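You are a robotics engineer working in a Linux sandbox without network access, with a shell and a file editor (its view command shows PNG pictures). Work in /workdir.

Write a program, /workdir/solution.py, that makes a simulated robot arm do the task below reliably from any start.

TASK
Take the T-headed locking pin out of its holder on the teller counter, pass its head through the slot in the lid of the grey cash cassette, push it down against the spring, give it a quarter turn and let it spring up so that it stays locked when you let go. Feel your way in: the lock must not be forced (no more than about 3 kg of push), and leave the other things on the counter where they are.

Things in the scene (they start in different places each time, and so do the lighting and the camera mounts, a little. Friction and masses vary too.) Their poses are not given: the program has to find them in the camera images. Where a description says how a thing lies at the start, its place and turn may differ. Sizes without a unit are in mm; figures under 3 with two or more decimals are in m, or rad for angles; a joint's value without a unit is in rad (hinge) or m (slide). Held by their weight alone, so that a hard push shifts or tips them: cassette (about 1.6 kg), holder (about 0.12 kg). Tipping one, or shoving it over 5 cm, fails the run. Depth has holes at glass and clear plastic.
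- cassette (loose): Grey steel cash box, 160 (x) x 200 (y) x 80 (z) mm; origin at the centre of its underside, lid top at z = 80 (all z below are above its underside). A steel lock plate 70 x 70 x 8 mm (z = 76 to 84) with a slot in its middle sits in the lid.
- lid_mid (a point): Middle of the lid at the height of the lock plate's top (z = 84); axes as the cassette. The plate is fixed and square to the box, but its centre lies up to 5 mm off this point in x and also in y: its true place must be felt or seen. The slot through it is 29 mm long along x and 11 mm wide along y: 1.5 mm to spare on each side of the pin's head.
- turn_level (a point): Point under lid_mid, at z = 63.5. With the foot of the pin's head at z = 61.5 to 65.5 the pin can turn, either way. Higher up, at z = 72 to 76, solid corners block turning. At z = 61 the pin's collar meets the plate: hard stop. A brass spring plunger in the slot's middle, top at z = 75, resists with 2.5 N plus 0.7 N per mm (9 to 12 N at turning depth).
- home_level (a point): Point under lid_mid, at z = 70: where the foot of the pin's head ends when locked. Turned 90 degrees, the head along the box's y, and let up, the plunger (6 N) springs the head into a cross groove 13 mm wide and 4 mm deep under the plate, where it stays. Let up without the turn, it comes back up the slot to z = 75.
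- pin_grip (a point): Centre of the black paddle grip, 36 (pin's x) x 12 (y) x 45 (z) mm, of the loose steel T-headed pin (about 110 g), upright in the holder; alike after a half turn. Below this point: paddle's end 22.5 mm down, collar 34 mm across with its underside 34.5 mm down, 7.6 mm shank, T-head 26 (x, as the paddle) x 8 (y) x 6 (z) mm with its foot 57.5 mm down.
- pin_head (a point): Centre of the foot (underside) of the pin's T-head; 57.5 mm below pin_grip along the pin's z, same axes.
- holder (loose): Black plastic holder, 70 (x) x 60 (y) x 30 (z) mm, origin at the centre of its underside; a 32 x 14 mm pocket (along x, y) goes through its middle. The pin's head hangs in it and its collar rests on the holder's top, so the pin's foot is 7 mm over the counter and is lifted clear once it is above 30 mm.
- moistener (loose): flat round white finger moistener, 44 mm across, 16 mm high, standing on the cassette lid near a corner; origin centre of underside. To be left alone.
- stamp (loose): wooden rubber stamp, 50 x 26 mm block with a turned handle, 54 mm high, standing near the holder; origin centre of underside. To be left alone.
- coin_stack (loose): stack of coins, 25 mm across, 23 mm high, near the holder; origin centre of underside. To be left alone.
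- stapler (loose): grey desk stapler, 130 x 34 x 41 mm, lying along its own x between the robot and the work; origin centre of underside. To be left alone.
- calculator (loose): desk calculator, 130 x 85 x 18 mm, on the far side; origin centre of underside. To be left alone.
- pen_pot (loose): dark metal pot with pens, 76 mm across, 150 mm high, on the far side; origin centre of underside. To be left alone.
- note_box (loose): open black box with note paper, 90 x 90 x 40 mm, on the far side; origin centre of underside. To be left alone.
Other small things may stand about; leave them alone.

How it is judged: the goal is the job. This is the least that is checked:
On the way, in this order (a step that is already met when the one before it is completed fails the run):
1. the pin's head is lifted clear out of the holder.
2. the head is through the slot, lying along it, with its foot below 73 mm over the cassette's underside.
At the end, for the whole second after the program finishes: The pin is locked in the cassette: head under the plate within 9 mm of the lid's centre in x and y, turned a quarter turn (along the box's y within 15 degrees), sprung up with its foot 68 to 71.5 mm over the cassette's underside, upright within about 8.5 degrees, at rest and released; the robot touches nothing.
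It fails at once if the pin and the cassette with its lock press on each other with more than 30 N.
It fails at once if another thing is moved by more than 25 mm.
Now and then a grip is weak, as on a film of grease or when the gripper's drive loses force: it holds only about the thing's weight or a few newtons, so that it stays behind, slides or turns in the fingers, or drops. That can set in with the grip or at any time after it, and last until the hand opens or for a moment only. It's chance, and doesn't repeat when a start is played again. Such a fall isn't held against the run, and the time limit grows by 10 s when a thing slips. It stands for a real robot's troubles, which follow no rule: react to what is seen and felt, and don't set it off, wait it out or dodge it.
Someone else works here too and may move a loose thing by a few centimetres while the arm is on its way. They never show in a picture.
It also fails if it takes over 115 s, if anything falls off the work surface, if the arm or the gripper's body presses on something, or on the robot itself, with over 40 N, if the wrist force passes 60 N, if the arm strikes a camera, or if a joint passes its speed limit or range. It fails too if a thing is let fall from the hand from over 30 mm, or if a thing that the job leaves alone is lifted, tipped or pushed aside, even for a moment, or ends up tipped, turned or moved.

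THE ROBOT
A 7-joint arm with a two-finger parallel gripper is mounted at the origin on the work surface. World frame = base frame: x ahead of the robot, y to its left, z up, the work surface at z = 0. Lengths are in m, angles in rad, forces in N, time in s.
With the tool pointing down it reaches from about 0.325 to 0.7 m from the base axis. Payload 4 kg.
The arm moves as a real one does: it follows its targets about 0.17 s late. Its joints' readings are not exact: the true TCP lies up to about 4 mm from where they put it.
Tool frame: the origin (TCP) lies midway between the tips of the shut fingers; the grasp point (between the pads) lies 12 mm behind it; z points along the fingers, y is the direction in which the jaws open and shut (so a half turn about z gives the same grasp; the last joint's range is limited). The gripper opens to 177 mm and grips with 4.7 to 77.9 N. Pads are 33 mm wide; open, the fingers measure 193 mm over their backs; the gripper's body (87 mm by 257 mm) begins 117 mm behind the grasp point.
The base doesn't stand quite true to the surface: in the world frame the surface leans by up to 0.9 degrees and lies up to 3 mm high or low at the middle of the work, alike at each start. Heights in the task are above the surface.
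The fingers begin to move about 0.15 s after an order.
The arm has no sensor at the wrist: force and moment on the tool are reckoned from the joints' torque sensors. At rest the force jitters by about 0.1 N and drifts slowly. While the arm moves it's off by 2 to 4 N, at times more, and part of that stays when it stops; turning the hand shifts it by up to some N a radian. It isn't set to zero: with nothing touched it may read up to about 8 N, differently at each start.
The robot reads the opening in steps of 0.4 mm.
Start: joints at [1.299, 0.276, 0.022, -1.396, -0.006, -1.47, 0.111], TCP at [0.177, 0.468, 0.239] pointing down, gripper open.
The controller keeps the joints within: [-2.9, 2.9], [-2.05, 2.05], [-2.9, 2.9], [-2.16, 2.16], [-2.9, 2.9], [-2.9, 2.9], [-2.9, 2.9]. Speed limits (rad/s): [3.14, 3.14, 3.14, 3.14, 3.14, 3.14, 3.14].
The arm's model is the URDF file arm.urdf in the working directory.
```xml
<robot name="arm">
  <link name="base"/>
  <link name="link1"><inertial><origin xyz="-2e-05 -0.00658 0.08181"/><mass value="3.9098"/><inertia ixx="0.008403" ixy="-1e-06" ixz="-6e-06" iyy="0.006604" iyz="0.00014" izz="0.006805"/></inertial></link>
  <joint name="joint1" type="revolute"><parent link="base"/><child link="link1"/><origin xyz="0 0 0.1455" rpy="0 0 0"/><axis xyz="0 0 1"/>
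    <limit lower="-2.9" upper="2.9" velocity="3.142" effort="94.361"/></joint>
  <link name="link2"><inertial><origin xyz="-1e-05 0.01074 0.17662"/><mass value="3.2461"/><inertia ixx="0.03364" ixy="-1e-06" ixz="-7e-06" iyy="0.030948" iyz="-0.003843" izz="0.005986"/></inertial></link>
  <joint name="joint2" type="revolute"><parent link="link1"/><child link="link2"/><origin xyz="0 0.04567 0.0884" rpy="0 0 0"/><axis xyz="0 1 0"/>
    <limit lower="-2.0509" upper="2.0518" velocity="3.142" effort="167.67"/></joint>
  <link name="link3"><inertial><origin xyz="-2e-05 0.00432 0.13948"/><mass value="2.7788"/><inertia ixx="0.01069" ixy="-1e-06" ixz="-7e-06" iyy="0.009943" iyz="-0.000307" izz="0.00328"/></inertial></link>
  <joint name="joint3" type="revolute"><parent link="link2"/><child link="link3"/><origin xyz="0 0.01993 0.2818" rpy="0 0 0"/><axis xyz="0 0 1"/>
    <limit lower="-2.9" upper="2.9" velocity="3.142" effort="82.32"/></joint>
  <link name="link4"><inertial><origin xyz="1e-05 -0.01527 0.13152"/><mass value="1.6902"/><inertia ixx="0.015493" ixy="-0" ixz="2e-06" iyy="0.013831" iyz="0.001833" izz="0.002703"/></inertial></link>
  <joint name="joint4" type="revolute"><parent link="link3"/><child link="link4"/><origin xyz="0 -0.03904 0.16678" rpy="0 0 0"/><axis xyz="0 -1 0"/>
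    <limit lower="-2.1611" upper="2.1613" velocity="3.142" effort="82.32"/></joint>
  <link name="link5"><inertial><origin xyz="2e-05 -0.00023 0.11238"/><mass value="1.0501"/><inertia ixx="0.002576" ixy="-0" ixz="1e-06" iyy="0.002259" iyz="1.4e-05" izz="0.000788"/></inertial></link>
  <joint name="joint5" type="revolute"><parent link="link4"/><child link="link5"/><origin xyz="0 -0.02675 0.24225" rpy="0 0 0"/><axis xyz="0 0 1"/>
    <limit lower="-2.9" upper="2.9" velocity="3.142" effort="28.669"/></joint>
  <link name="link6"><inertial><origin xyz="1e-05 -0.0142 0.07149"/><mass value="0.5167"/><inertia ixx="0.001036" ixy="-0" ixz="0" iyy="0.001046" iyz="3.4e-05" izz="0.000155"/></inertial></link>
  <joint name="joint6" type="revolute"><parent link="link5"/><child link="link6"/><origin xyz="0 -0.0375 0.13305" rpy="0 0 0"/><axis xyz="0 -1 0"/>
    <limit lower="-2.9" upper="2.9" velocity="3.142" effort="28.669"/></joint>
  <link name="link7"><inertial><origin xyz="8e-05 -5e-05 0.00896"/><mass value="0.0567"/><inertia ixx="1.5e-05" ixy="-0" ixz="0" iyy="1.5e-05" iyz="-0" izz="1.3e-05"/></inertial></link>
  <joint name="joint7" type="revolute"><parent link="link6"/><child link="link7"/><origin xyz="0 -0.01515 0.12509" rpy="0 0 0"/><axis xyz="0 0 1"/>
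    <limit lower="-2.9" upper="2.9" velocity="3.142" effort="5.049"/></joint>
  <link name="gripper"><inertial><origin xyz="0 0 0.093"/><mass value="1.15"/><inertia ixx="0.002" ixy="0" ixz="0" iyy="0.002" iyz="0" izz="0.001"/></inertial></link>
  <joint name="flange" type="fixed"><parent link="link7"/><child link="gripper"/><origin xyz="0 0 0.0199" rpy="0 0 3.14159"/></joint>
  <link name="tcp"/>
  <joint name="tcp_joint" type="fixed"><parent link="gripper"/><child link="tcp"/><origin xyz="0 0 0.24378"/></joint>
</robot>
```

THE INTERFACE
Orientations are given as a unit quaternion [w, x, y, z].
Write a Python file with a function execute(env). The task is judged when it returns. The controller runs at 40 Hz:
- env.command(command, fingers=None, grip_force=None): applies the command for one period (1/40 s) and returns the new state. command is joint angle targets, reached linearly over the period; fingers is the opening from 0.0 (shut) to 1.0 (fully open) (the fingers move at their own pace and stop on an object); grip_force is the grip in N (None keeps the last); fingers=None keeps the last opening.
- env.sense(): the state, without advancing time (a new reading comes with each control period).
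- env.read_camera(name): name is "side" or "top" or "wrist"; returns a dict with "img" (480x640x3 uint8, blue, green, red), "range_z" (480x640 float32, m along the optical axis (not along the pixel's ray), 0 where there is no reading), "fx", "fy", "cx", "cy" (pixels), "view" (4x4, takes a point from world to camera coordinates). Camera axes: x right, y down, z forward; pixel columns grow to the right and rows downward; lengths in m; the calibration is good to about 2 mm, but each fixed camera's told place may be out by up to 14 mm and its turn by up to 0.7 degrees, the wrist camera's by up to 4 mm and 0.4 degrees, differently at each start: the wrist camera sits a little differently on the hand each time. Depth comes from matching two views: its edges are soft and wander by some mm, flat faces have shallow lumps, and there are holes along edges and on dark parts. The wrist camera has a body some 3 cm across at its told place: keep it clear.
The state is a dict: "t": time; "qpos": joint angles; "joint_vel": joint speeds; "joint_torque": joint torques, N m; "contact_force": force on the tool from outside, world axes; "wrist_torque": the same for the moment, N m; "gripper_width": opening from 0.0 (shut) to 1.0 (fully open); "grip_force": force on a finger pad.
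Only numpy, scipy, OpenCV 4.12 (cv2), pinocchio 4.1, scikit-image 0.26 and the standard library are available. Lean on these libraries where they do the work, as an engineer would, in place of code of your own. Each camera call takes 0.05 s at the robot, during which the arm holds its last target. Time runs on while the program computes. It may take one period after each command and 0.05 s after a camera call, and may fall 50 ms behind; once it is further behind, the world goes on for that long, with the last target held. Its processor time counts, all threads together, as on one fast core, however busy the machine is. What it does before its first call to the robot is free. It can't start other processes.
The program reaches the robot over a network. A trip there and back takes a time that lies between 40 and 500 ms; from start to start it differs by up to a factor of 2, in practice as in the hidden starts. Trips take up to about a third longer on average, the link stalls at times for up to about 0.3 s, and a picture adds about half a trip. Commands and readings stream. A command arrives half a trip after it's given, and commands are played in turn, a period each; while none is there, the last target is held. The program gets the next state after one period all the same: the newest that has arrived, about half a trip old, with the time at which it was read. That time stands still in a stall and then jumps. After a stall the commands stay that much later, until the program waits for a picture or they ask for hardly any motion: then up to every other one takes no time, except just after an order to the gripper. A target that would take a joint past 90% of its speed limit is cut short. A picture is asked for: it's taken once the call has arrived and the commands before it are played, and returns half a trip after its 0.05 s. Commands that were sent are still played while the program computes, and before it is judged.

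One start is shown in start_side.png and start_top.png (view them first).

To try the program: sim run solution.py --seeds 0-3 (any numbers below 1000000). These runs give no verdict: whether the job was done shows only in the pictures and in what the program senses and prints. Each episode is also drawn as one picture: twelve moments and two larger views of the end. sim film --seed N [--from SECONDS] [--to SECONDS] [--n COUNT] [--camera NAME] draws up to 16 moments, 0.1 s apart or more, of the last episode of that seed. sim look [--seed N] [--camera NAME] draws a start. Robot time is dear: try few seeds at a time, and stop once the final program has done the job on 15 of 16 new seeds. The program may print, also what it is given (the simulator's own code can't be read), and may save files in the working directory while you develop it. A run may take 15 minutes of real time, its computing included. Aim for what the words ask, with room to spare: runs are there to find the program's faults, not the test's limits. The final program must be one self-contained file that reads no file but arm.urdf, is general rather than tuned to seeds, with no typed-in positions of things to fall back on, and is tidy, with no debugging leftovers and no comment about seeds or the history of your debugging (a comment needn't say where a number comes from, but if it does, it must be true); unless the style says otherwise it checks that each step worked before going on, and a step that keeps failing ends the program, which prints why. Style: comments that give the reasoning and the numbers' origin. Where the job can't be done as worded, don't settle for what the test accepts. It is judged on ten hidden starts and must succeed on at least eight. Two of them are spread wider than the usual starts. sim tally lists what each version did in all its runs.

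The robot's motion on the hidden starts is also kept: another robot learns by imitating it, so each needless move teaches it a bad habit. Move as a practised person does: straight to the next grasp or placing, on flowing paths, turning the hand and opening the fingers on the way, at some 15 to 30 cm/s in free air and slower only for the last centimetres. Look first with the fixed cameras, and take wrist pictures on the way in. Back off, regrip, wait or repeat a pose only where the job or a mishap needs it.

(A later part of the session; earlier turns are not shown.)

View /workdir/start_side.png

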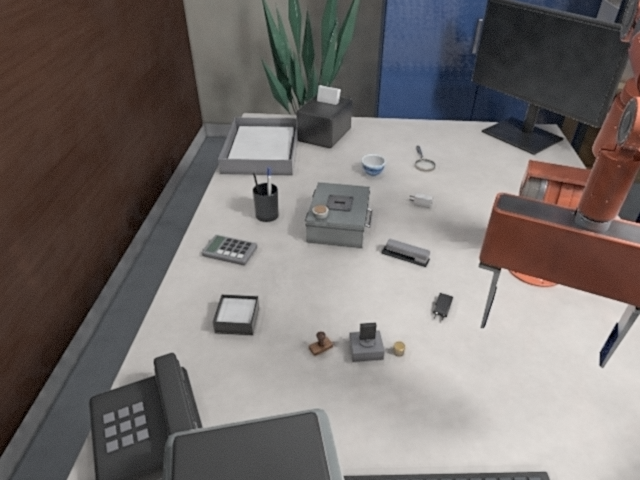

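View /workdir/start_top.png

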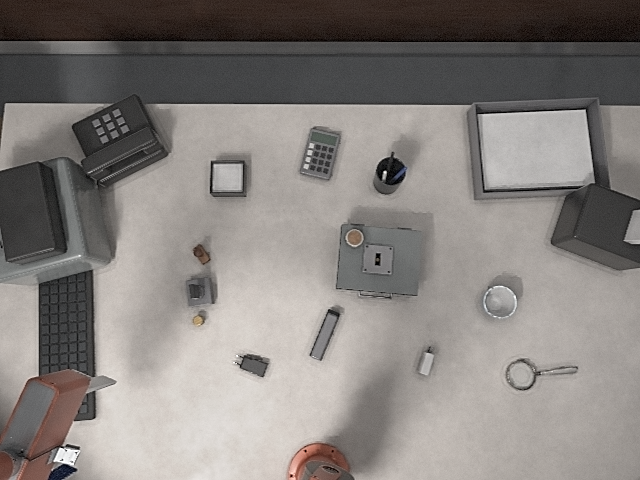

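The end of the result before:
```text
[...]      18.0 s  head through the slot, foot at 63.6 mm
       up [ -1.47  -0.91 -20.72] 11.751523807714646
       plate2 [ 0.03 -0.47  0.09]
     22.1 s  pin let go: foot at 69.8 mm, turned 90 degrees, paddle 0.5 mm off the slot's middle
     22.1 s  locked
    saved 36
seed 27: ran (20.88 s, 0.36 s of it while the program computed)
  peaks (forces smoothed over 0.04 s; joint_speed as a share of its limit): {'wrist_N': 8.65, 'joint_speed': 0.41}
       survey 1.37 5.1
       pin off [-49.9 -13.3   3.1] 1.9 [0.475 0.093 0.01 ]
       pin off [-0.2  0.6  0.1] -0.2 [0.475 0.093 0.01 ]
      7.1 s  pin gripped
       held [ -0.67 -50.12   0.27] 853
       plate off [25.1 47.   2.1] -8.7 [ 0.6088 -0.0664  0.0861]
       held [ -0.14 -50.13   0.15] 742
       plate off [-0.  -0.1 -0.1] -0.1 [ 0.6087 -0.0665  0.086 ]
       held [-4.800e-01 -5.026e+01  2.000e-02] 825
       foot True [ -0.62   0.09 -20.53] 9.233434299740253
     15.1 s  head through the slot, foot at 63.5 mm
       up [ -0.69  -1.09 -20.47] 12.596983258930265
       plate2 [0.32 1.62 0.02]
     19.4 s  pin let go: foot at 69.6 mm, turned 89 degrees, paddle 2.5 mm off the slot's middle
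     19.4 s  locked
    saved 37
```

```bash
cd /workdir && cp solution.py dev/solution_dev.py && sed -n 1,520p solution.py
```

```bash
cd /workdir && sed -n 521,1100p solution.py
```

```text
"""Take the T-headed pin from its holder and lock it in the cash cassette.

The top camera gives rough places. One wrist picture on the way in to the pin and one on the
way in to the lock give exact ones, relative to the fingers, so that the errors of the joint
readings and of the camera mounts drop out. The push into the lock is made by feel. After a
slip the pin is looked for and gripped anew; one that lies on its side is first stood in its
holder again.

Frames are 4x4 matrices:
  pin     origin at the foot of the head, x along the head and the paddle, z towards the paddle
  plate   origin in the middle of the lock plate's top, x along the slot, z up
  pocket  origin in the middle of the holder's top, x along the pocket, z up
  held    the pin's frame, given in the tool frame
"""
import os
from itertools import product
from typing import NamedTuple

import cv2
import numpy as np
import pinocchio
from scipy import ndimage
from scipy.optimize import least_squares
from scipy.spatial.transform import Rotation

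cv2.setNumThreads(1)  # every thread's time counts against the robot's clock

MM = 1e-3
DT = 1 / 40

# The things, from the task's description.
PIN_LENGTH = 80 * MM      # foot to paddle's top: 57.5 + 22.5
COLLAR_TOP = 27.2 * MM    # over the foot: 23 to its underside, 4.2 thick in the wrist depth
HOLDER_TOP = 30 * MM
SEAT_LEVEL = -23 * MM     # of the foot under the holder's top when the collar rests there
LID_TOP = 80 * MM
PLATE_TOP = 84 * MM
# Levels of the pin's foot in the lock, relative to the plate's top.
PLUNGER_LEVEL = 75 * MM - PLATE_TOP
HOME_LEVEL = 70 * MM - PLATE_TOP
TURN_LEVEL = 63 * MM - PLATE_TOP  # low in the 61.5 to 65.5 window, as a slip can only raise it

# The gripper. The faces of its fingers were measured in the wrist camera's depth.
FULL_OPENING = 177 * MM
FINGER_FRONT = 17 * MM    # tool x of the faces that look at the camera
PAD_LENGTH = 75 * MM
GRIP_FORCE = 40.0         # the push is 12 N at most, so this holds even with a friction of 0.2
GRASP_OPENING = 50 * MM   # clears the 34 mm collar by 8 mm a side
RELEASE_OPENING = 32 * MM  # 10 mm a side off the paddle, and well short of the moistener
SIDE_PLAY = 14 * MM       # over the paddle's width, for a lying pin among other things
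# The fingertips stop just over the collar: the pads then cover the whole paddle, and the
# spring can't drive the pin further up the fingers than this.
TIP_GAP = 2.5 * MM

# Motion.
FREE_SPEED = 0.28
SLOPE_SPEED = 0.18        # rising from and sinking towards things
NEAR_SPEED = 0.10
TURN_SPEED = 1.3          # rad/s
TILT_SPEED = 0.6          # rad/s; tilting swings the wrist, 0.39 m behind the fingertips
TRAVEL_HEIGHT = 0.17      # of the fingertips: over the pen pot (150), the tallest thing near
SEARCH_HEIGHT = 0.24      # the same with a pin held crosswise, and for a wide view
LEAN_HEIGHT = 0.16        # the hand leans only above this, clear of the cassette and its lid
LEAST_REACH = 0.35        # the arm reaches no nearer than 0.325 with the tool down
LOOK_OVER_PIN = 30 * MM   # fingertips over the paddle for the wrist picture
LOOK_OVER_HOLE = 45 * MM  # foot over plate or holder: as far as the pin can slide and be held

# Feel. Against a hard stop the arm gives way like a spring, by about 9 N/mm when pressed on
# the plate. News of a contact is half a second old before the arm can answer it, so the push
# is kept under 30 N by bounding how far the target may run ahead of the measured position.
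PUSH_LEAD = 2.8 * MM
BLOCKED_FORCE = 8.0       # over the spring's; twice the force reading's error in motion

MOST_TILT = np.radians(4)  # in the fingers; more would bring the collar's rim onto the plate
TRIES = 4
# Where a head that was held up is tried next, in steps of the hole's play: across it, then along.
NUDGES = np.array([(0, 0), (0, 1), (0, -1), (1, 0), (-1, 0)])


class Mishap(Exception):
    """A step did not work, and the job may be taken up again from a fresh look."""


class Failure(Exception):
    """The job can't be done."""


# ---------------------------------------------------------------------------------- geometry

def frame(position=(0, 0, 0), rotation=np.eye(3)):
    T = np.eye(4)
    T[:3, :3], T[:3, 3] = rotation, position
    return T


def shift(x=0.0, y=0.0, z=0.0):
    return frame((x, y, z))


def spin(axis, angle):
    return frame(rotation=Rotation.from_euler(axis, angle).as_matrix())


def apply(T, points):
    return points @ T[:3, :3].T + T[:3, 3]


def yaw_of(T):
    return np.arctan2(T[1, 0], T[0, 0])


def bearing_of(point):
    return np.arctan2(point[1], point[0])


def nearest_angle(angle, reference, period):
    return reference + (angle - reference + period / 2) % period - period / 2


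def blend(A, B, share):
    """The frame a share of the way from A to B."""
    turn = pinocchio.log3(B[:3, :3] @ A[:3, :3].T)
    return frame(A[:3, 3] + share * (B - A)[:3, 3], pinocchio.exp3(share * turn) @ A[:3, :3])


def distance(A, B):
    """Distance over the counter between two frames."""
    return np.linalg.norm(A[:2, 3] - B[:2, 3])


inv = np.linalg.inv
DOWN = spin("x", np.pi)  # a tool that points down, its camera on the +x side
HALF_TURN = spin("z", np.pi)
GRASP = shift(z=COLLAR_TOP + TIP_GAP) @ DOWN  # the tool in the pin's frame
OVER_PIN = shift(z=PIN_LENGTH + LOOK_OVER_PIN) @ DOWN


def pointing_down(x, y, yaw):
    """A tool pose high over the counter."""
    return shift(x, y, SEARCH_HEIGHT) @ spin("z", yaw) @ DOWN


# ------------------------------------------------------------------------------------ vision

class Picture:
    """One camera frame: `pose` places the camera, `cloud()` gives a point for each pixel."""

    def __init__(self, shot):
        self.pose = inv(shot["view"])
        self.focal = np.array([shot["fx"], shot["fy"]])
        self.centre = np.array([shot["cx"], shot["cy"]])
        # Holes take the nearest reading, so that dark faces stay in one piece.
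        self.valid = shot["range_z"] > 0
        source = ndimage.distance_transform_edt(~self.valid, return_distances=False,
                                                return_indices=True)
        self.depth = shot["range_z"][tuple(source)]
        v, u = np.indices(self.depth.shape)
        rays = np.stack([(u - shot["cx"]) / shot["fx"], (v - shot["cy"]) / shot["fy"],
                         np.ones(u.shape)], -1)
        self.points = (rays * self.depth[..., None]).astype(np.float32)
        # On a log scale an edge is as strong in the shade as in the light.
        grey = cv2.cvtColor(shot["img"], cv2.COLOR_BGR2GRAY).astype(np.float32)
        self.tone = cv2.GaussianBlur(np.log(grey + 12), (0, 0), 0.7)

    def cloud(self, origin=np.eye(4)):
        return cv2.transform(self.points, (inv(origin) @ self.pose)[:3])

    def sound(self):
        """The pixels with a reading that is not part of an edge's fringe, which hangs in the air."""
        step = cv2.morphologyEx(self.depth, cv2.MORPH_GRADIENT, np.ones((3, 3)))
        return self.valid & (step < 12 * MM)

    def sample(self, image, points):
        """The image's values at some world points, and those points' depths."""
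        local = apply(inv(self.pose), points)
        uv = (local[..., :2] / local[..., 2:] * self.focal + self.centre).astype(np.float32)
        values = cv2.remap(image, uv.reshape(-1, uv.shape[-2], 2), None, cv2.INTER_LINEAR,
                           borderMode=cv2.BORDER_REPLICATE)
        return values.reshape(uv.shape[:-1]), local[..., 2]

    def counter(self):
        """A frame that lies in the counter's surface as this picture sees it."""
        P = self.cloud()[::5, ::5].reshape(-1, 3).astype(float)
        P = P[(np.abs(P[:, 2]) < 0.035) & (np.hypot(P[:, 0], P[:, 1]) < 0.85)]
        if len(P) < 300:
            raise Mishap("the counter is not in view")
        A = np.c_[P[:, :2], np.ones(len(P))]
        plane = np.array([0, 0, np.median(P[:, 2])])
        for band in (15 * MM, 8 * MM, 5 * MM, 3 * MM):
            on = np.abs(A @ plane - P[:, 2]) < band
            plane = np.linalg.lstsq(A[on], P[on, 2], rcond=None)[0]
        return frame((0, 0, plane[2]), Rotation.from_rotvec([plane[1], -plane[0], 0]).as_matrix())


def patches(mask, cloud, opening):
    """The mask's parts as rectangles: centre, length, width, direction of the length, points.

    The opening, in pixels, takes off the fringe that the depth has along every edge."""
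    mask = cv2.morphologyEx(mask.astype(np.uint8), cv2.MORPH_OPEN, np.ones((opening, opening)))
    labels, _ = ndimage.label(mask)
    for label, box in enumerate(ndimage.find_objects(labels), 1):
        points = cloud[box][labels[box] == label]
        centre, (length, width), degrees = cv2.minAreaRect(points[:, :2].copy())
        if length < width:
            length, width, degrees = width, length, degrees + 90
        yield np.array(centre), length, width, np.radians(degrees), points


def line(start, end, normal):
    """A straight edge of a model, given in mm, as points and their normals."""
    count = int(np.linalg.norm(np.subtract(end, start)) / 1.5)
    return np.linspace(start, end, count) * MM, np.tile(normal, (count, 1))


def arc(centre, radius, first=0, last=337.5):
    """A round level edge of a model, given in mm and degrees."""
    angles = np.radians(np.linspace(first, last, 16))
    normals = np.c_[np.cos(angles), np.sin(angles), np.zeros(16)]
    return (centre + radius * normals) * MM, normals


def rectangle(half_x, half_y, z):
    return ([line((s * half_x, 1 - half_y, z), (s * half_x, half_y - 1, z), (1, 0, 0))
             for s in (1, -1)]
            + [line((1 - half_x, s * half_y, z), (half_x - 1, s * half_y, z), (0, 1, 0))
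               for s in (1, -1)])


# The held pin hides the slot, so the plate is placed by its rim and its four screws (measured
# in wrist pictures). The rim on the camera's side is left out: the wall below doubles it.
PLATE_EDGES = rectangle(35, 35, 0)[1:] + [arc((x, y, 0), 2.75)
                                          for x in (29, -29) for y in (29, -29)]
POCKET_EDGES = rectangle(16, 7, 0)
PIN_EDGES = rectangle(18, 6, 79.5) + [arc((0, 0, COLLAR_TOP / MM), 17, first, first + 125)
                                      for first in (27.5, 207.5)]


def slide_to_best(guess, points, score, span):
    """Slide and turn a model in its plane, on ever finer grids, to where it scores best.

    `score` takes the model's points in the world, one set for each place that is tried."""
    best = np.zeros(3)
    span = span * np.array([1, 1, 1 / np.hypot(points[:, 0], points[:, 1]).max()])
    for steps in (9, 5, 5, 5):
        grid = np.stack(np.meshgrid(*np.linspace(-span, span, steps).T), -1).reshape(-1, 3) + best
        turns = guess[:3, :3] @ Rotation.from_euler("z", grid[:, 2:]).as_matrix()
        places = apply(guess, grid * [1, 1, 0])
        scores = score(points @ turns.transpose(0, 2, 1) + places[:, None])
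        winner = np.argmax(scores)
        best, span = grid[winner], span * 1.8 / (steps - 1)
    return frame(places[winner], turns[winner]), scores[winner]


def fit_edges(picture, edges, guess, hidden_by):
    """Move a model until its edges lie on the colour picture's.

    Depth edges wander by a millimetre or two; colour edges are good to a fraction of one. Each
    edge counts by its mean contrast, of either sign, since the lighting decides which side is
    the brighter. Points with something more than `hidden_by` in front of them are left out."""
    points, normals = (np.vstack(part) for part in zip(*edges))
    owner = np.repeat(np.arange(len(edges)), [len(edge[0]) for edge in edges])
    nearest, depth = picture.sample(cv2.erode(picture.depth, np.ones((3, 3))), apply(guess, points))
    seen = nearest > depth - hidden_by
    if seen.mean() < 0.2:
        return guess
    member = (owner[seen, None] == np.unique(owner[seen])).astype(np.float32)
    counts = member.sum(0)

    def score(placed):
        outer, inner = np.split(picture.sample(picture.tone, placed)[0], 2, axis=1)
        contrast = np.abs(np.clip(outer - inner, -0.5, 0.5) @ member) / counts
        return np.sqrt(contrast + 0.01) @ np.sqrt(counts)

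    both_sides = [(points + side * normals)[seen] for side in (0.6 * MM, -0.6 * MM)]
    return slide_to_best(guess, np.vstack(both_sides), score, 3 * MM)[0]


def find_top(picture, counter, mask, size, expected):
    """The frame of a raised, level rectangle that the hand may partly hide, or None.

    Just inside its rim the depth has to lie in its plane, and just outside it beyond."""
    half_x, half_y = np.divide(size, 2)
    rims = [np.vstack([edge[0][::3] for edge in rectangle(half_x + out, half_y + out, 0)])
            for out in (-7, -4, -1.5, 1.5, 4, 7)]
    points = np.vstack(rims)
    inside = np.arange(len(points)) < sum(map(len, rims[:3]))

    def score(placed):
        seen, depth = picture.sample(picture.depth, placed)
        lower = np.clip((seen - depth) / (2 * MM) - 1, -1, 1)  # -1 in the plane, 1 well beyond it
        return (np.where(inside, -lower, lower) * (seen > depth - 3 * MM)).mean(1)

    best, most = None, 0.42  # a rim that is all in view would give 1, a flat face 0
    for centre, length, width, direction, patch in patches(mask, picture.cloud(counter), 5):
        if not (0.7 < length / MM / size[0] < 1.3 and 0.3 < width / MM / size[1] < 1.3):
            continue
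        place = counter @ shift(*centre, np.median(patch[:, 2]))
        if distance(place, expected) > 0.12:
            continue
        for yaw in (yaw_of(expected), nearest_angle(direction, yaw_of(expected), np.pi / 2)):
            top, fit = slide_to_best(place @ spin("z", yaw), points, score, 10 * MM)
            if fit > most:
                best, most = top, fit
    return best


def turned_out(T):
    """Of a frame and its half turn, the one whose x points away from the base.

    A hand that follows it has its last joint within a quarter turn of the middle of its range."""
    return T if T[:2, 0] @ T[:2, 3] > 0 else T @ HALF_TURN


def survey(picture):
    """Rough frames of the pin and of the plate from a fixed camera; None for one not seen."""
    counter = picture.counter()
    cloud = picture.cloud(counter)
    height, reach = cloud[..., 2], np.hypot(cloud[..., 0], cloud[..., 1])
    near = (reach > 0.25) & (reach < 0.87) & (cloud[..., 0] > 0.1)

    plate, least = None, 50 * MM
    lid = near & (height > 0.068) & (height < 0.105)  # with the plate and the moistener on it
    for centre, length, width, direction, _ in patches(lid, cloud, 9):
        misfit = abs(length - 0.2) + abs(width - 0.16)
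        if misfit < least:
            plate = turned_out(shift(*centre, PLATE_TOP) @ spin("z", direction + np.pi / 2))
            least = misfit

    # From afar the paddle is a speck; what marks it is the holder's top all round it.
    pin, most = None, 0.9
    for centre, length, _, _, _ in patches(near & (height > 0.06), cloud, 2):
        if not 15 * MM < length < 55 * MM:
            continue
        around = cloud[(np.abs(cloud[..., :2] - centre) < 0.06).all(-1)]
        level, tall = np.abs(around[:, 2] - HOLDER_TOP) < 9 * MM, around[:, 2] > 0.06
        for direction in np.radians(np.arange(0, 180, 3)):
            x, y, _ = np.abs(apply(inv(shift(*centre) @ spin("z", direction)), around)).T / MM
            inside, paddle = (x < 35) & (y < 30), (x < 18) & (y < 6)
            margin = (x < 45) & (y < 40) & ~inside
            if min(paddle.sum(), margin.sum()) > 10:
                score = (level[inside & ~paddle].mean() - level[margin].mean()
                         + tall[paddle].mean())
                if score > most:
                    pin = turned_out(shift(*centre, HOLDER_TOP + SEAT_LEVEL) @ spin("z", direction))
                    most = score
    print("   survey", round(most, 2), round(least * 1000, 1))  # DEV
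    return pin, plate


def camera_error(points, opening):
    """How far the wrist camera's readings are shifted, in the tool frame, judged by the fingers.

    The fingers' inner faces give y, their front faces x, and the top end of a pad z."""
    x, y, z = points[(points[..., 2] < -0.02) & (points[..., 2] > -0.12)].T
    inner = (z < -PAD_LENGTH - 7 * MM) & (x < 10 * MM)
    error_y = (np.median(y[inner & (y > 0)]) + np.median(y[inner & (y < 0)])) / 2
    out = np.abs(y - error_y) - opening / 2  # the pad is 3 mm thick, then comes the finger
    error_x = np.median(x[(x > 10 * MM) & (out > 4.5 * MM) & (out < 6.5 * MM)]) - FINGER_FRONT
    pad_end = ((np.abs(z + PAD_LENGTH) < 7 * MM) & (np.abs(x) < 10 * MM) & (y < 0)
               & (out > 1 * MM) & (out < 2.2 * MM))
    error = np.array([error_x, error_y, np.median(z[pad_end]) + PAD_LENGTH])
    if not np.abs(error).max() < 8 * MM:  # twice what the mount may be out
        raise Failure("the fingers are not where the wrist camera should see them")
    return error


def find_upright_pin(picture, expected, foot_height, slack):
    """The frame of a standing pin whose foot is within `slack` of a height over the counter."""
    counter = picture.counter()
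    cloud = picture.cloud(counter)
    expected = inv(counter) @ expected
    top = np.abs(cloud[..., 2] - foot_height - PIN_LENGTH) < slack
    found = [(np.linalg.norm(centre - expected[:2, 3]), centre, direction, points)
             for centre, length, width, direction, points in patches(top, cloud, 5)
             if abs(length - 36 * MM) < 9 * MM and abs(width - 12 * MM) < 6 * MM]
    if not found:
        return None
    _, centre, direction, points = min(found, key=lambda candidate: candidate[0])
    guess = (counter @ shift(*centre, np.median(points[:, 2]) - PIN_LENGTH)
             @ spin("z", nearest_angle(direction, yaw_of(expected), np.pi)))
    return fit_edges(picture, PIN_EDGES, guess, hidden_by=0.07)


def find_plate(picture, expected):
    """The plate's frame: the square that stands 4 mm proud of the lid."""
    counter = picture.counter()
    height = cv2.medianBlur(picture.cloud(counter)[..., 2].copy(), 5)
    lid = height[np.abs(height - LID_TOP) < 3 * MM]
    if len(lid) < 3000:
        return None
    proud = np.abs(height - np.median(lid) - 4.5 * MM) < 2.5 * MM
    plate = find_top(picture, counter, proud, (70, 70), expected)
    return None if plate is None else fit_edges(picture, PLATE_EDGES, plate, hidden_by=12 * MM)


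def find_pocket(picture, expected):
    """The pocket's frame: the hole in the top of the empty holder."""
    counter = picture.counter()
    level = np.abs(picture.cloud(counter)[..., 2] - HOLDER_TOP) < 3 * MM
    top = find_top(picture, counter, level, (70, 60), expected)
    return None if top is None else fit_edges(picture, POCKET_EDGES, top, hidden_by=12 * MM)


def find_held_pin(picture, tool):
    """The pin's frame in the tool frame, from the paddle's top and front between the pads.

    The pads leave it three ways to slip: along tool x, along tool z, and by tilting about y."""
    cloud = picture.cloud(tool)
    x, y, z = np.moveaxis(cloud, -1, 0)
    between = picture.valid & (np.abs(y) < 3 * MM) & (np.abs(x) < 0.04) & (z > -0.07) & (z < 0.02)
    points = cloud[between].astype(float)
    middle = points[np.abs(points[:, 0]) < 10 * MM]
    if len(middle) < 60:
        return None

    def pin_at(top_x, top_z, tilt):
        return shift(top_x, 0, top_z) @ spin("y", tilt) @ shift(z=PIN_LENGTH) @ DOWN

    def misfit(values, points):
        x, _, z = apply(inv(pin_at(*values)), points).T
        return np.maximum(x - 18 * MM, z - PIN_LENGTH)

    values = np.array([0, np.median(middle[:, 2]), 0])
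    for _ in range(3):
        # The depth rounds off the corner between the two faces and smears their far ends.
        x, _, z = apply(inv(pin_at(*values)), points).T / MM
        faces = ((np.abs(x) < 13) & (z > 70)) | ((x > 8) & (z > 52) & (z < 74))
        if faces.sum() < 60:
            return None
        values = least_squares(misfit, values, args=(points[faces],), loss="soft_l1",
                               f_scale=0.4 * MM, x_scale=[MM, MM, 0.03]).x
    print("   held", np.round(values * [1000, 1000, 57.3], 2), faces.sum())  # DEV
    return pin_at(*values)


# ------------------------------------------------------------------------ seeing a fallen pin

def pin_surface():
    """Points on the pin and in the air just beside it: places, normals, and which are on it.

    An air point lies in the plane of a face and has its normal, so that face can't hide it."""
    skin, air = [], []
    for side in (1, -1):
        wide, narrow, up = (0, side, 0), (side, 0, 0), (0, 0, 1)
        for z in (38, 47, 57, 67, 77):  # the paddle's sides
            skin += [(x, 6 * side, z, *wide) for x in (-15, 0, 15)]
            skin += [(18 * side, y, z, *narrow) for y in (-3, 3)]
            air += [(x, 6 * side, z, *wide) for x in (-22, 22)]
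            air += [(18 * side, y, z, *narrow) for y in (-10, 10)]
        air += [(x, 6 * side, 84, *wide) for x in (-13, 0, 13)]
        air += [(18 * side, y, 84, *narrow) for y in (-3, 3)]
        skin += [(x, 3 * side, 80, *up) for x in (-15, -5, 5, 15)]  # its top
        air += [(x, 10 * side, 80, *up) for x in (-12, 0, 12)] + [(22 * side, 0, 80, *up)]
        skin += [(x, 4 * side, 3, *wide) for x in (-10, -5, 0, 5, 10)]  # the head
        skin += [(13 * side, 0, 3, *narrow)]
        air += [(x, 4 * side, -4, *wide) for x in (-8, 0, 8)] + [(13 * side, 0, -4, *narrow)]
        for z in (11, 16):  # the shank
            skin += [(0, 3.8 * side, z, *wide), (3.8 * side, 0, z, *narrow)]
            air += [(x, 3.8 * side, z, *wide) for x in (-9, 9)]
            air += [(3.8 * side, y, z, *narrow) for y in (-9, 9)]
    for angle in np.radians(np.arange(0, 360, 18)):  # the collar
        c, s = np.cos(angle), np.sin(angle)
        skin.append((17 * c, 17 * s, 25, c, s, 0))
        air.append((17 * c, 17 * s, 18, c, s, 0))
        if abs(s) > 0.7:
            skin.append((14 * c, 14 * s, COLLAR_TOP / MM, 0, 0, 1))
    rows = np.array(skin + air)
    return rows[:, :3] * MM, rows[:, 3:], np.arange(len(rows)) < len(skin)


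PIN_POINTS, PIN_NORMALS, ON_PIN = pin_surface()
PADDLE = np.array([0, 0, 57.5 * MM])  # its middle, in the pin's frame
# Lying flat, on the collar's rim and the paddle's end, the head is raised by atan(11 / 53).
LYING_FLAT = spin("x", np.radians(90 + 11.7))
# A pin in full view matches by 0.8 to 0.95, one against a wall by 0.7, other things by up to 0.63.
GOOD_MATCH, FAIR_MATCH = 0.75, 0.65


def pin_match(picture, pins, tolerance, like=None):
    """How well each of a stack of pin frames explains the depth picture, from 0 to 1.

    Faces count as far as they look at the camera. Frames that vie with each other in a search
    all take that from the frame `like`, or one could win by turning a misfit out of sight."""
    seen, depth = picture.sample(picture.depth, PIN_POINTS @ pins[:, :3, :3].transpose(0, 2, 1)
                                 + pins[:, None, :3, 3])
    beyond = seen - depth
    viewed = pins if like is None else like[None]
    eye = np.einsum("ni,nij->nj", picture.pose[:3, 3] - viewed[:, :3, 3], viewed[:, :3, :3])
    facing = eye / np.linalg.norm(eye, axis=1, keepdims=True) @ PIN_NORMALS.T
    off_face = beyond * np.maximum(facing, 0.4)
    fits = np.where(ON_PIN, 1 / (1 + (off_face / tolerance) ** 2), np.clip(beyond / (5 * MM), 0, 1))
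    # A point far behind something may just be hidden, and the pin may rest against a wall.
    weights = np.clip(facing - 0.2, 0, 1) * np.where(beyond < -20 * MM, 0.3, 1)
    skin, air = ((fits * weights * part).sum(1) / ((weights * part).sum(1) + 1e-6)
                 for part in (ON_PIN, ~ON_PIN))
    return skin * np.sqrt(air)


def refine_pin(picture, pin):
    """The best pin frame near a guess, and its match, by a shrinking random search."""
    random = np.random.default_rng(0)
    middle = shift(z=PIN_LENGTH / 2)
    steps = np.tile(np.eye(4), (300, 1, 1))
    for size in 5 * MM * 0.85 ** np.arange(20):
        # The turns, in rad per m, move the pin's ends about as far as the shifts do.
        moves = random.normal(size=(300, 6)) * size * [1, 1, 1, 30, 30, 50]
        steps[:, :3, 3] = moves[:, :3]
        steps[:, :3, :3] = Rotation.from_rotvec(moves[:, 3:]).as_matrix()
        scores = pin_match(picture, pin @ middle @ steps @ inv(middle), 1.5 * MM + size, pin)
        best = moves[np.argsort(scores)[-15:]].mean(0)
        pin = pin @ middle @ frame(best[:3], pinocchio.exp3(best[3:])) @ inv(middle)
    return pin, pin_match(picture, pin[None], 2 * MM)[0]


def resting_shapes():
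    """Pin frames in the attitudes a fall can leave, each with its most exposed point at the
    origin: the top of the collar's rim, or of the paddle if the pin stands upright."""
    flat = [spin("x", np.radians(tilt)) @ shift(0, -17 * MM, -25 * MM)
            for tilt in (122, 102, 82, 62, 45, 28, 12)]
    on_edge = [spin("y", np.radians(tilt)) @ shift(17 * MM, 0, -25 * MM) for tilt in (90, 55, 25)]
```

```text
    return np.array([spin("z", yaw) @ rest for rest in flat + on_edge + [shift(z=-PIN_LENGTH)]
                     for yaw in np.radians(np.arange(0, 360, 15))])


def find_fallen_pin(picture, relief, near):
    """The likeliest pin frame among what was not there at the start, and its match."""
    def is_new(points, cells_around):
        points = apply(inv(relief.counter), points)
        over = points[:, 2] - relief.at(points, cells_around)
        return (over > 6 * MM) & (points[:, 2] > 8 * MM) & (points[:, 2] < 0.17)

    def is_possible(pin, slack):
        points = apply(pin, PIN_POINTS[ON_PIN])
        return (apply(inv(relief.counter), points)[:, 2].min() > -slack
                and is_new(points, 0).mean() > 0.4 and is_new(points, 2).mean() > 0.25)

    # Every new point near by, in steps of 5 mm, is tried as the exposed point of each shape.
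    points = picture.cloud()[picture.sound()][::2]
    points = points[is_new(points, 3) & (np.linalg.norm(points[:, :2] - near, axis=1) < 0.3)]
    points = points[np.unique(np.round(points / (5 * MM)), axis=0, return_index=True)[1]]
    shapes, tried = resting_shapes(), []
    for point in points[::len(points) // 400 + 1]:
        pins = shift(*point) @ shapes
        scores = pin_match(picture, pins, 5 * MM)
        tried.append((scores.max(), pins[scores.argmax()]))
    starts = []
    for _, pin in sorted(tried, key=lambda entry: -entry[0]):
        if (len(starts) < 6 and is_possible(pin, 8 * MM)
                and all(distance(pin, other) > 12 * MM for other in starts)):
            starts.append(pin)
    found = (refine_pin(picture, pin) for pin in starts)
    return max((entry for entry in found if is_possible(entry[0], 3 * MM)),
               key=lambda entry: entry[1], default=(None, 0.0))


class Relief:
    """Heights over the counter on a grid, to keep the hand clear when it has to go low."""

    CELL, CORNER, SHAPE = 4 * MM, np.array([-0.2, -0.9]), (325, 450)

    def __init__(self, points):
        self.counter = np.eye(4)  # the counter's frame in the world
        self.heights = np.zeros(self.SHAPE, np.float32)
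        self.add(points)

    def cells(self, points):
        index = ((points[:, :2] - self.CORNER) / self.CELL).astype(int)
        return tuple(np.clip(index, 0, np.subtract(self.SHAPE, 1)).T)

    def add(self, points):
        """Replace the cells that these points, in the counter's frame, fall in."""
        cells = self.cells(points)
        self.heights[cells] = 0
        # Anything lower than 6 mm is taken for a lump in the depth.
        np.maximum.at(self.heights, cells, np.where(points[:, 2] > 6 * MM, points[:, 2], 0))
        self.spread = {}

    def level_out(self, pin):
        """Take the pin off the map, down to what it rests on."""
        pin = inv(self.counter) @ pin
        box = np.mgrid[-22:23:2, -20:21:2, -4:85:2].reshape(3, -1).T * MM
        box = box[(np.abs(box[:, 1]) < 10 * MM) | (np.abs(box[:, 2] - 25 * MM) < 6 * MM)]
        lowest = apply(pin, PIN_POINTS[ON_PIN])[:, 2].min()
        np.minimum.at(self.heights, self.cells(apply(pin, box)), lowest if lowest > 6 * MM else 0)
        self.spread = {}

    def at(self, points, cells_around=0):
        if cells_around not in self.spread:
            self.spread[cells_around] = ndimage.maximum_filter(self.heights, 2 * cells_around + 1)
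        return self.spread[cells_around][self.cells(points)]

    def gap(self, points, cells_around):
        """The least height of some world points over the things below and beside them."""
        points = apply(inv(self.counter), points)
        return (points[:, 2] - self.at(points, cells_around)).min()

    def clears(self, tool, opening):
        half = opening / 2 / MM
        fingers = np.array(np.meshgrid(np.linspace(-17, 17, 5),
                                       np.outer([-1, 1], [half, half + 8]),
                                       [0, -10, -25, -45, -70, -100])).reshape(3, -1).T * MM
        return (self.gap(apply(tool, fingers), 1) > 0.5 * MM
                and self.gap(apply(tool, HAND_POINTS), 6) > 15 * MM)


HOLDER_POINTS = np.mgrid[-34:35:2, -30:31:2, 0:1].reshape(3, -1).T * MM  # of its top
# Behind the fingers, in the tool frame: the gripper's body, the camera, and the wrist.
HAND_POINTS = np.vstack([
    np.mgrid[-44:44:4j, -129:129:9j, -225:-129:4j].reshape(3, -1).T,
    np.mgrid[50:85:2j, -5:35:2j, -245:-205:2j].reshape(3, -1).T,
    np.mgrid[-55:55:4j, -55:55:4j, -440:-250:6j].reshape(3, -1).T]) * MM


class SideGrip(NamedTuple):
    """A grip from above on a fallen pin."""
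    station: float       # how far from its foot the pin is taken
    lean: float = 0.0    # of the hand, back over the paddle's end
    ahead: float = 0.0   # shift towards the head, to keep off a wall that the paddle leans on
    turned: bool = False  # the camera is on the head's side, unless the hand is turned round

    def on(self, pin):
        """The tool's pose, the width between the pads, and the pin's frame in the tool frame
        once the pads have rolled it square to themselves."""
        x, y, axis = pin[:3, :3].T
        flat = abs(x[2]) < max(abs(y[2]), 0.2)  # the jaws shut across the paddle's 36 mm
        across = (x if flat else y) * [1, 1, 0] if axis[2] > 0.8 else np.cross([0, 0, 1], axis)
        across /= np.linalg.norm(across)
        axis = axis - (axis @ across) * across
        axis /= np.linalg.norm(axis)
        x = across if flat else np.cross(across, axis)
        pin = frame(pin[:3, 3], np.c_[x, np.cross(axis, x), axis])
        heading = nearest_angle(bearing_of(across) + np.pi / 2, bearing_of(-axis), np.pi)
        # The pads reach down past the paddle's middle, to 2.5 mm over what a pin lies on. Of a
        # leaning hand it is the pads' rear corner that goes there.
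        lowest = apply(pin, np.array([0, 0, self.station])) - [0, 0, 8 * MM if flat else 14 * MM]
        tool = (shift(*lowest) @ spin("z", heading) @ shift(x=self.ahead) @ spin("y", -self.lean)
                @ DOWN @ shift(x=FINGER_FRONT if self.lean else 0) @ spin("z", np.pi * self.turned))
        return tool, 36 * MM if flat else 12 * MM, inv(tool) @ pin


# ------------------------------------------------------------------------------------ the arm

def eased(path, seconds, stop=None):
    """Yield a path's rows under a moving average, which rounds its corners and eases its start
    and its end. When `stop` turns true the path ends there, just as gently."""
    weights = np.hanning(round(seconds / DT) + 2)[1:-1]
    last, tick = len(path) - 1, 1
    while tick < last + len(weights):
        recent = path[np.clip(tick - np.arange(len(weights)), 0, last)]
        yield np.average(recent, axis=0, weights=weights)
        if stop and stop():
            last = min(last, tick)
        tick += 1


class Arm:
    """Streams tool poses to the robot and keeps the newest state."""

    def __init__(self, env):
        urdf = os.path.join(os.path.dirname(os.path.abspath(__file__)), "arm.urdf")
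        self.model = pinocchio.buildModelFromUrdf(urdf if os.path.exists(urdf) else "arm.urdf")
        self.data = self.model.createData()
        self.tcp = self.model.getFrameId("tcp")
        self.env = env
        self.state = env.sense()
        self.home = self.joints = np.array(self.state["qpos"], float)
        self.target = self.forward(self.joints)
        self.order = None

    def forward(self, joints):
        pinocchio.framesForwardKinematics(self.model, self.data, np.asarray(joints, float))
        return self.data.oMf[self.tcp].homogeneous.copy()

    def inverse(self, tool, joints):
        """Joint angles near the given ones for a tool pose, or None if it is out of reach."""
        for _ in range(30):
            now = self.forward(joints)
            error = np.r_[tool[:3, 3] - now[:3, 3], pinocchio.log3(tool[:3, :3] @ now[:3, :3].T)]
            if np.abs(error).max() < 1e-5:
                within = np.abs(joints) < self.model.upperPositionLimit - 0.02
                return joints if within.all() else None
            J = pinocchio.computeFrameJacobian(self.model, self.data, joints, self.tcp,
                                               pinocchio.LOCAL_WORLD_ALIGNED)
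            J[:, 2] = 0  # six joints are enough; with the third still, the elbow stays up
            change = J.T @ np.linalg.solve(J @ J.T + 1e-5 * np.eye(6), error)
            joints = joints + change * min(1, 0.3 / np.abs(change).max())
        return None

    def joints_for(self, tool):
        """Joint angles for a tool that points down, in the posture the arm started in."""
        guess = self.home.copy()
        guess[0] = bearing_of(tool[:3, 3])
        guess[6] = nearest_angle(guess[0] - yaw_of(tool), 0, 2 * np.pi)
        return self.inverse(tool, guess)

    def handier(self, T):
        """Of a frame and its half turn, the one that the hand, turning the short way from where
        it is, can follow with its last joint nearer the middle of its range."""
        def last_joint(goal):
            swing = bearing_of(goal[:3, 3]) - bearing_of(self.target[:3, 3])
            turn = nearest_angle(yaw_of(goal) - yaw_of(self.target), 0, 2 * np.pi)
            return abs(self.joints[6] + swing - turn)

        return min((T, T @ HALF_TURN), key=last_joint)

    @property
    def tool(self):
        return self.forward(self.state["qpos"])

    @property
    def opening(self):
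        return self.state["gripper_width"] * FULL_OPENING

    @property
    def force(self):
        """The upward force on the tool. Its zero is unknown, so only changes mean anything."""
        return self.state["contact_force"][2]

    def fingers(self, opening):
        """Order an opening; the order goes out with the next step."""
        self.order = opening / FULL_OPENING

    def send(self, joints):
        self.joints, self.target = joints, self.forward(joints)
        self.state = self.env.command(joints, fingers=self.order,
                                      grip_force=None if self.order is None else GRIP_FORCE)
        self.order = None

    def step(self, tool):
        joints = self.inverse(tool, self.joints)
        if joints is None:
            raise Failure(f"the arm can't reach {np.round(tool[:3, 3], 3)}")
        self.send(joints)

    def wait_for(self, condition):
        """Hold still until a condition is met; False if it isn't after 2 s, which is longer
        than the slowest trip, a stall and the fingers' travel together."""
        for _ in range(round(2.0 / DT)):
            if condition():
                return True
            self.send(self.joints)
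        return condition()

    def move(self, *legs, ease=0.4, about=np.eye(4), turn_speed=TURN_SPEED, stop=None):
        """Run through legs of (tool pose, speed) in one flowing move; False if `stop` fired.

        The legs are straight for the frame `about`, which rides on the tool."""
        start = self.target @ about
        path = [np.r_[start[:3, 3], 0, 0, 0]]
        for tool, speed in legs:
            goal = tool @ about
            end = np.r_[goal[:3, 3], pinocchio.log3(goal[:3, :3] @ start[:3, :3].T)]
            change = end - path[-1]
            seconds = max(np.linalg.norm(change[:3]) / speed,
                          np.linalg.norm(change[3:]) / turn_speed)
            path.extend(np.linspace(path[-1], end, int(seconds / DT) + 2)[1:])
        stopped = False
        for row in eased(np.array(path), ease, lambda: stopped):
            self.step(frame(row[:3], pinocchio.exp3(row[3:]) @ start[:3, :3]) @ inv(about))
            stopped = stopped or bool(stop and stop())
        return not stopped

    def swing(self, tool):
        """Go from one high pose to another joint by joint, which suits turns of any size."""
        goal = self.joints_for(tool)
        if goal is None:
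            raise Failure(f"the arm can't reach {np.round(tool[:3, 3], 3)}")
        seconds = max(np.linalg.norm((tool - self.target)[:3, 3]) / FREE_SPEED,
                      np.abs(goal - self.joints).max() / TURN_SPEED)
        for joints in eased(np.linspace(self.joints, goal, int(seconds / DT) + 2), 0.5):
            self.send(joints)

    def route(self, goal, height, rise=None):
        """Legs to a goal over the things on the counter: up, straight across, and down."""
        start = self.target if rise is None else rise
        a, b = start[:3, 3], goal[:3, 3]
        length = max(distance(start, goal), 1e-6)
        # Heights at shares of the way. Climb and descent slope by 45 degrees, making one arch.
        stations = {max(1 - max(height - b[2], 0) / length, 0.5): height}
        if a[2] < height:
            stations[min((height - a[2]) / length, 0.5)] = height
        # A line that passes too near the base is bent outward.
        nearest = -np.dot(a[:2], (b - a)[:2]) / length ** 2
        if 0.1 < nearest < 0.9 and np.linalg.norm((a + nearest * (b - a))[:2]) < LEAST_REACH:
            stations[nearest] = max(height, a[2] + nearest * (b[2] - a[2]))
        legs = [] if rise is None else [(rise, SLOPE_SPEED)]
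        for share, z in sorted(stations.items()):
            via = blend(start, goal, share)
            via[:3, 3] = *via[:2, 3] * max(1, LEAST_REACH / np.linalg.norm(via[:2, 3])), z
            legs.append((via, FREE_SPEED))
        return legs + [(goal, SLOPE_SPEED)]

    def picture(self, name):
        shot = self.env.read_camera(name)
        self.state = self.env.sense()
        return Picture(shot)


# ------------------------------------------------------------------------------------ the job

class Job:
    def __init__(self, env):
        self.arm = Arm(env)
        self.mount = None         # the wrist camera in the tool frame, as it is told
        self.mount_error = None
        self.overview = None      # the top camera's first picture
        self.overview_error = np.zeros(3)
        self.relief = None
        self.pin = self.plate = self.pocket = None
        self.held = None          # None while the hand is empty
        self.turn = 0.0           # of the pin's head from the slot
        self.free_force = 0.0     # the force reading with nothing touched
        self.lost_at = None       # the tool's pose when the fingers were found empty

    def say(self, text):
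        print(f"{self.arm.state['t']:5.1f} s  {text}")

    def look(self):
        """A wrist picture with the camera's mount put right, and the tool's pose in it."""
        picture = self.arm.picture("wrist")
        tool = picture.pose @ inv(self.mount)
        if self.mount_error is None:
            self.mount_error = camera_error(picture.cloud(tool), self.arm.opening)
            print("   cam", np.round(self.mount_error * 1000, 2))  # DEV
        picture.pose = tool @ shift(*-self.mount_error) @ self.mount
        return picture, tool

    def pin_lost(self):
        if self.held is not None and self.arm.opening < 8 * MM:  # shut past the 12 mm paddle
            self.held, self.lost_at = None, self.arm.tool
        return self.held is None

    def check_grip(self):
        if self.pin_lost():
            raise Mishap("the pin slipped out of the fingers")

    def foot(self, hole, tool):
        """The place of the held pin's foot in the plate's or the pocket's frame."""
        return (inv(hole) @ tool @ self.held)[:3, 3]

    def tool_for(self, hole, level):
        """The tool pose that holds the pin on a hole's axis with its foot at a level."""
        return hole @ shift(z=level) @ inv(self.held)

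    @property
    def lock(self):
        """The plate's frame, turned with the pin."""
        return self.plate @ spin("z", self.turn)

    # ---- fetching the pin

    def find_things(self):
        # The arm is still at rest, so the joint readings and this picture belong together.
        self.mount = inv(self.arm.tool) @ inv(self.arm.env.read_camera("wrist")["view"])
        for _ in range(TRIES):
            self.overview = self.arm.picture("top")
            self.pin, self.plate = survey(self.overview)
            if self.pin is not None and self.plate is not None:
                self.pocket = self.pin @ shift(z=-SEAT_LEVEL)
                return
        raise Failure("the top camera does not show the pin in its holder and the cassette")

    def look_in_holder(self):
        """Come in over the holder, opening the fingers, and place the pin in it exactly."""
        arm = self.arm
        arm.fingers(GRASP_OPENING)
        self.pin = arm.handier(self.pocket) @ shift(z=SEAT_LEVEL)
        over, misses = self.pin @ OVER_PIN, 0
        for _ in range(TRIES):
            if distance(arm.target, over) > 0.1:
                arm.move(*arm.route(over, TRAVEL_HEIGHT), ease=0.6)
            else:
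                arm.move((over, SLOPE_SPEED))
            pin = find_upright_pin(self.look()[0], self.pin, HOLDER_TOP + SEAT_LEVEL, 4 * MM)
            if pin is None:
                misses += 1
                if misses > 1:
                    break
                # Someone may have moved it under a finger; from further back it shows.
                over = over @ shift(x=-60 * MM)
                continue
            print("   pin off", np.round((inv(self.pin) @ pin)[:3, 3] * 1000, 1), np.round(np.degrees(yaw_of(inv(self.pin) @ pin)), 1), pin[:3, 3].round(3))  # DEV
            self.pin, self.pocket = pin, pin @ shift(z=-SEAT_LEVEL)
            x, y, _ = (inv(over) @ pin)[:3, 3]
            if -25 * MM < x < 45 * MM and abs(y) < 22 * MM:  # wholly in view between the fingers
                return
            over = pin @ OVER_PIN
        raise Mishap("the pin is not to be seen standing in its holder")

    def close_on(self, tool, width, lined_up):
        """Move by way of `lined_up` to a tool pose and shut the fingers on something so wide."""
        arm = self.arm
        rest, opening, self.lost_at = arm.force, arm.opening, tool
        if not arm.move((lined_up, NEAR_SPEED), (tool, NEAR_SPEED),
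                        stop=lambda: arm.force - rest > 1.5 * BLOCKED_FORCE):
            raise Mishap("the fingers met something on the way down")
        # The order takes 0.15 s and the link's delay to act, by when the arm has arrived.
        arm.wait_for(lambda: np.linalg.norm((arm.tool - tool)[:3, 3]) < 7 * MM)
        arm.fingers(0.0)
        arm.wait_for(lambda: arm.opening < width + 3 * MM and arm.state["grip_force"] > 1)
        shut = arm.opening
        if abs(shut - width) > 3 * MM:
            self.let_go(opening)
            raise Mishap(f"the fingers shut to {shut / MM:.0f} mm, not on the paddle")

    def grasp(self):
        """Come down on the standing pin and shut the fingers on its paddle."""
        lined_up = self.pin @ shift(z=PIN_LENGTH + 8 * MM) @ DOWN
        self.close_on(self.pin @ GRASP, 12 * MM, lined_up)
        self.held = inv(GRASP)
        self.say("pin gripped")

    def let_go(self, opening):
        width = self.arm.opening
        self.arm.fingers(opening)
        if not self.arm.wait_for(lambda: self.arm.opening > width + 4 * MM):
            raise Failure("the fingers do not open")
        self.held = None

    def carry(self):
        """Draw the pin straight out of its holder and bring it over the lock."""
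        arm = self.arm
        self.plate, self.turn = arm.handier(self.plate), 0.0
        start, over = arm.target, self.tool_for(self.plate, LOOK_OVER_HOLE)
        # The head is out after 23 mm and over the stamp after 47; the rest is for the corner.
        clear = self.pin @ OVER_PIN

        def gone_weak():
            # Still over its holder, a weakly held pin is best put back. Later on the lock is
            # as good a place to make for, since the fingertips can push on the collar.
            lifting = arm.target[2, 3] > start[2, 3] + 5 * MM and distance(arm.target, start) < 0.02
            return lifting and arm.state["grip_force"] < GRIP_FORCE / 4

        if arm.move(*arm.route(over, over[2, 3] + 15 * MM, rise=clear), ease=0.5,
                    stop=lambda: self.pin_lost() or gone_weak()):
            return
        if not self.pin_lost():  # over the holder it will show whether the pin has come along
            arm.move((clear, SLOPE_SPEED))
            arm.wait_for(lambda: self.pin_lost() or abs(arm.tool[2, 3] - clear[2, 3]) < 3 * MM)
        self.check_grip()
        raise Mishap("the grip has gone weak")

    # ---- the lock

    def look_at_held_pin(self):
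        """Take a wrist picture and see in it how the pin sits in the fingers now."""
        picture, tool = self.look()
        self.check_grip()
        held = find_held_pin(picture, tool)
        if held is None:
            raise Mishap("the pin can't be made out between the fingers")
        # A small tilt is left alone, so that the quarter turn stays a turn of the last joint.
        self.held = held if abs(held[0, 2]) > MOST_TILT else frame(held[:3, 3], DOWN[:3, :3])
        return picture

    def check_upright(self):
        if abs(self.held[0, 2]) > MOST_TILT:
            raise Mishap("the pin has tilted in the fingers")

    def look_at_lock(self):
        """Place the plate and the pin's head in one and the same picture."""
        for _ in range(TRIES):
            plate = find_plate(self.look_at_held_pin(), self.plate)
            if plate is None:
                # The fingers hide part of the plate; from further back all of it shows.
                self.plate = self.plate @ shift(x=-25 * MM)
            else:
                print("   plate off", np.round((inv(self.plate) @ plate)[:3, 3] * 1000, 1), np.round(np.degrees(yaw_of(inv(self.plate) @ plate)), 1), plate[:3, 3].round(4))  # DEV
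                self.plate = plate
            self.check_upright()
            if plate is not None and distance(self.arm.target, plate) < 25 * MM:
                return
            self.arm.move((self.tool_for(self.plate, LOOK_OVER_HOLE), NEAR_SPEED))
        raise Failure("the lock plate can't be made out")

    def come_down_to(self, hole):
        """Line the head up with a hole on the way down, and slow down just over it."""
        self.free_force = self.arm.force
        self.arm.move((self.tool_for(hole, 16 * MM), NEAR_SPEED),
                      (self.tool_for(hole, 4 * MM), 0.05), ease=0.3)

    def feel_down(self, hole, goal, sprung):
        """Feel the foot down a hole to a level; False if it meets more than the lock's spring."""
        arm = self.arm
        level = self.foot(hole, arm.target)[2]
        speed, lowest, idle = 0.0, np.inf, 0.0
        while True:
            self.check_grip()
            x, y, z = self.foot(hole, arm.tool)
            if z > 1.5 * MM:  # nothing is touched yet: follow the reading's drift
                self.free_force += 0.3 * (arm.force - self.free_force)
            excess = arm.force - self.free_force
            if sprung and z < PLUNGER_LEVEL + 1 * MM:
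                excess -= 2.5 + 0.7 * (PLUNGER_LEVEL - z) / MM
            lowest, idle = (z, 0.0) if z < lowest - 0.2 * MM else (lowest, idle + DT)
            if excess > BLOCKED_FORCE or idle > 2.5:
                return False
            if z < goal + 1.4 * MM:  # the commands under way cover the rest
                return True

            floor = min(z, 0) - PUSH_LEAD
            if z > 0 and np.hypot(x, y) > 1 * MM + z / 4:
                floor = 2 * MM  # joint friction still holds the head off the hole's middle
            elif z < -2 * MM and excess < BLOCKED_FORCE / 2:
                # Past the slot's 1.5 mm chamfer nothing hard is left before the collar's stop.
                floor = min(floor, max(z - 2.5 * PUSH_LEAD, goal + 1.5 * MM))
            floor = max(floor, goal - 1 * MM)  # the spring holds the arm 1 mm short
            speed += 0.4 * (np.clip((level - floor) / 0.08, 0, 0.025) - speed)
            level -= speed * DT
            arm.step(self.tool_for(hole, level))

    def push_home(self):
        """Push the head down to where it can turn; False if it is held up."""
        for _ in range(TRIES):
            went = self.feel_down(self.lock, TURN_LEVEL, sprung=True)
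            # The pin may have slid in the fingers, and turning it in the slot would force it.
            self.look_at_held_pin()
            level = self.foot(self.lock, self.arm.tool)[2]
            print("   foot", went, np.round(self.foot(self.lock, self.arm.tool) * 1000, 2), self.arm.force - self.free_force)  # DEV
            self.check_upright()
            if level < TURN_LEVEL + 1.8 * MM:
                self.say(f"head through the slot, foot at {(level + PLATE_TOP) / MM:.1f} mm")
                return True
            if not went:
                break
        return False

    def insert(self):
        # The first miss is likelier from a slip or a moved cassette than from a wrong aim.
        for nudge in np.vstack([NUDGES[:1], NUDGES]) * 2 * MM:
            self.look_at_lock()
            self.plate = self.plate @ shift(*nudge)
            self.come_down_to(self.plate)
            if self.push_home():
                return
            self.say("the head is held up; lifting it to look again")
            self.arm.move((shift(z=20 * MM - self.foot(self.plate, self.arm.target)[2])
                           @ self.arm.target, 0.05))
        raise Failure("the head does not go through the slot")

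    def turn_and_let_go(self):
        arm = self.arm
        # If the pin slid down in the fingers, its collar is pressing on the plate: ease off.
        level = max(self.foot(self.lock, arm.target)[2], TURN_LEVEL - 1 * MM)
        # Either way locks. From the slot, turn towards the middle of the last joint's range.
        self.turn = nearest_angle(np.pi / 2, self.turn + np.copysign(0.1, arm.joints[6]), np.pi)
        arm.move((self.tool_for(self.lock, level), NEAR_SPEED), about=self.held)
        if not arm.wait_for(lambda: abs(yaw_of(inv(self.lock) @ arm.tool)) < np.radians(12)):
            raise Failure("the pin does not turn")
        # Let the spring raise the head. Joint friction holds the arm 3 to 5 mm under its target,
        # but a target much over the groove could end in a pull on the lid; so the last of the
        # way is left to the spring, as the fingers open.
        arm.move((self.tool_for(self.lock, HOME_LEVEL + 2 * MM), 0.025), ease=0.25)
        print("   up", np.round(self.foot(self.lock, self.arm.tool) * 1000, 2), arm.force - self.free_force)  # DEV
        self.let_go(RELEASE_OPENING)
        self.pin = self.lock @ shift(z=HOME_LEVEL)
        arm.move((self.pin @ OVER_PIN, SLOPE_SPEED))

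    def check_locked(self):
        picture, self.lost_at = self.look()
        pin = find_upright_pin(picture, self.pin, PLATE_TOP + HOME_LEVEL, 9 * MM)
        plate = find_plate(picture, self.plate)
        if pin is None:
            raise Mishap("the pin is not standing in the lock")
        print("   plate2", None if plate is None else np.round((inv(self.plate) @ plate)[:3, 3] * 1000, 2))  # DEV
        seat = inv(self.plate if plate is None else plate) @ pin
        turn = abs(np.degrees(nearest_angle(yaw_of(seat), 0, np.pi)))
        self.say(f"pin let go: foot at {(seat[2, 3] + PLATE_TOP) / MM:.1f} mm, turned {turn:.0f}"
                 f" degrees, paddle {np.hypot(*seat[:2, 3]) / MM:.1f} mm off the slot's middle")
        if abs(seat[2, 3] - HOME_LEVEL) > 1.5 * MM or turn < 78:
            raise Mishap("the pin is not locked")

    # ---- after a mishap

    def go_up(self):
        """Rise straight out from among the things and bring the hand upright."""
        arm = self.arm
        up = shift(z=max(LEAN_HEIGHT - arm.target[2, 3], 0)) @ arm.target
        upright = pointing_down(*arm.target[:2, 3], bearing_of(arm.target[:3, 1]) + np.pi / 2)
        arm.move((up, SLOPE_SPEED), (upright, SLOPE_SPEED), turn_speed=TILT_SPEED)

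    def way_down(self, tool):
        """Poses from high over a low, perhaps leaning, tool pose down to it."""
        high = pointing_down(*tool[:2, 3], bearing_of(tool[:3, 1]) + np.pi / 2)
        return [high, shift(z=max(LEAN_HEIGHT - tool[2, 3], 0)) @ tool, tool]

    def go_down(self, tool):
        high, *rest = self.way_down(tool)
        self.arm.swing(high)
        self.arm.move(*((pose, SLOPE_SPEED) for pose in rest), turn_speed=TILT_SPEED)

    def is_open(self, poses, opening):
        """Whether the arm can pass through these poses, the first a high one, touching nothing."""
        if not self.relief.clears(poses[-1], opening):
            return False
        joints = self.arm.joints_for(poses[0])
        for start, end in zip(poses, poses[1:]):
            for share in np.linspace(0, 1, 9)[1:]:
                tool = blend(start, end, share)
                if joints is None or not self.relief.clears(tool, opening):
```

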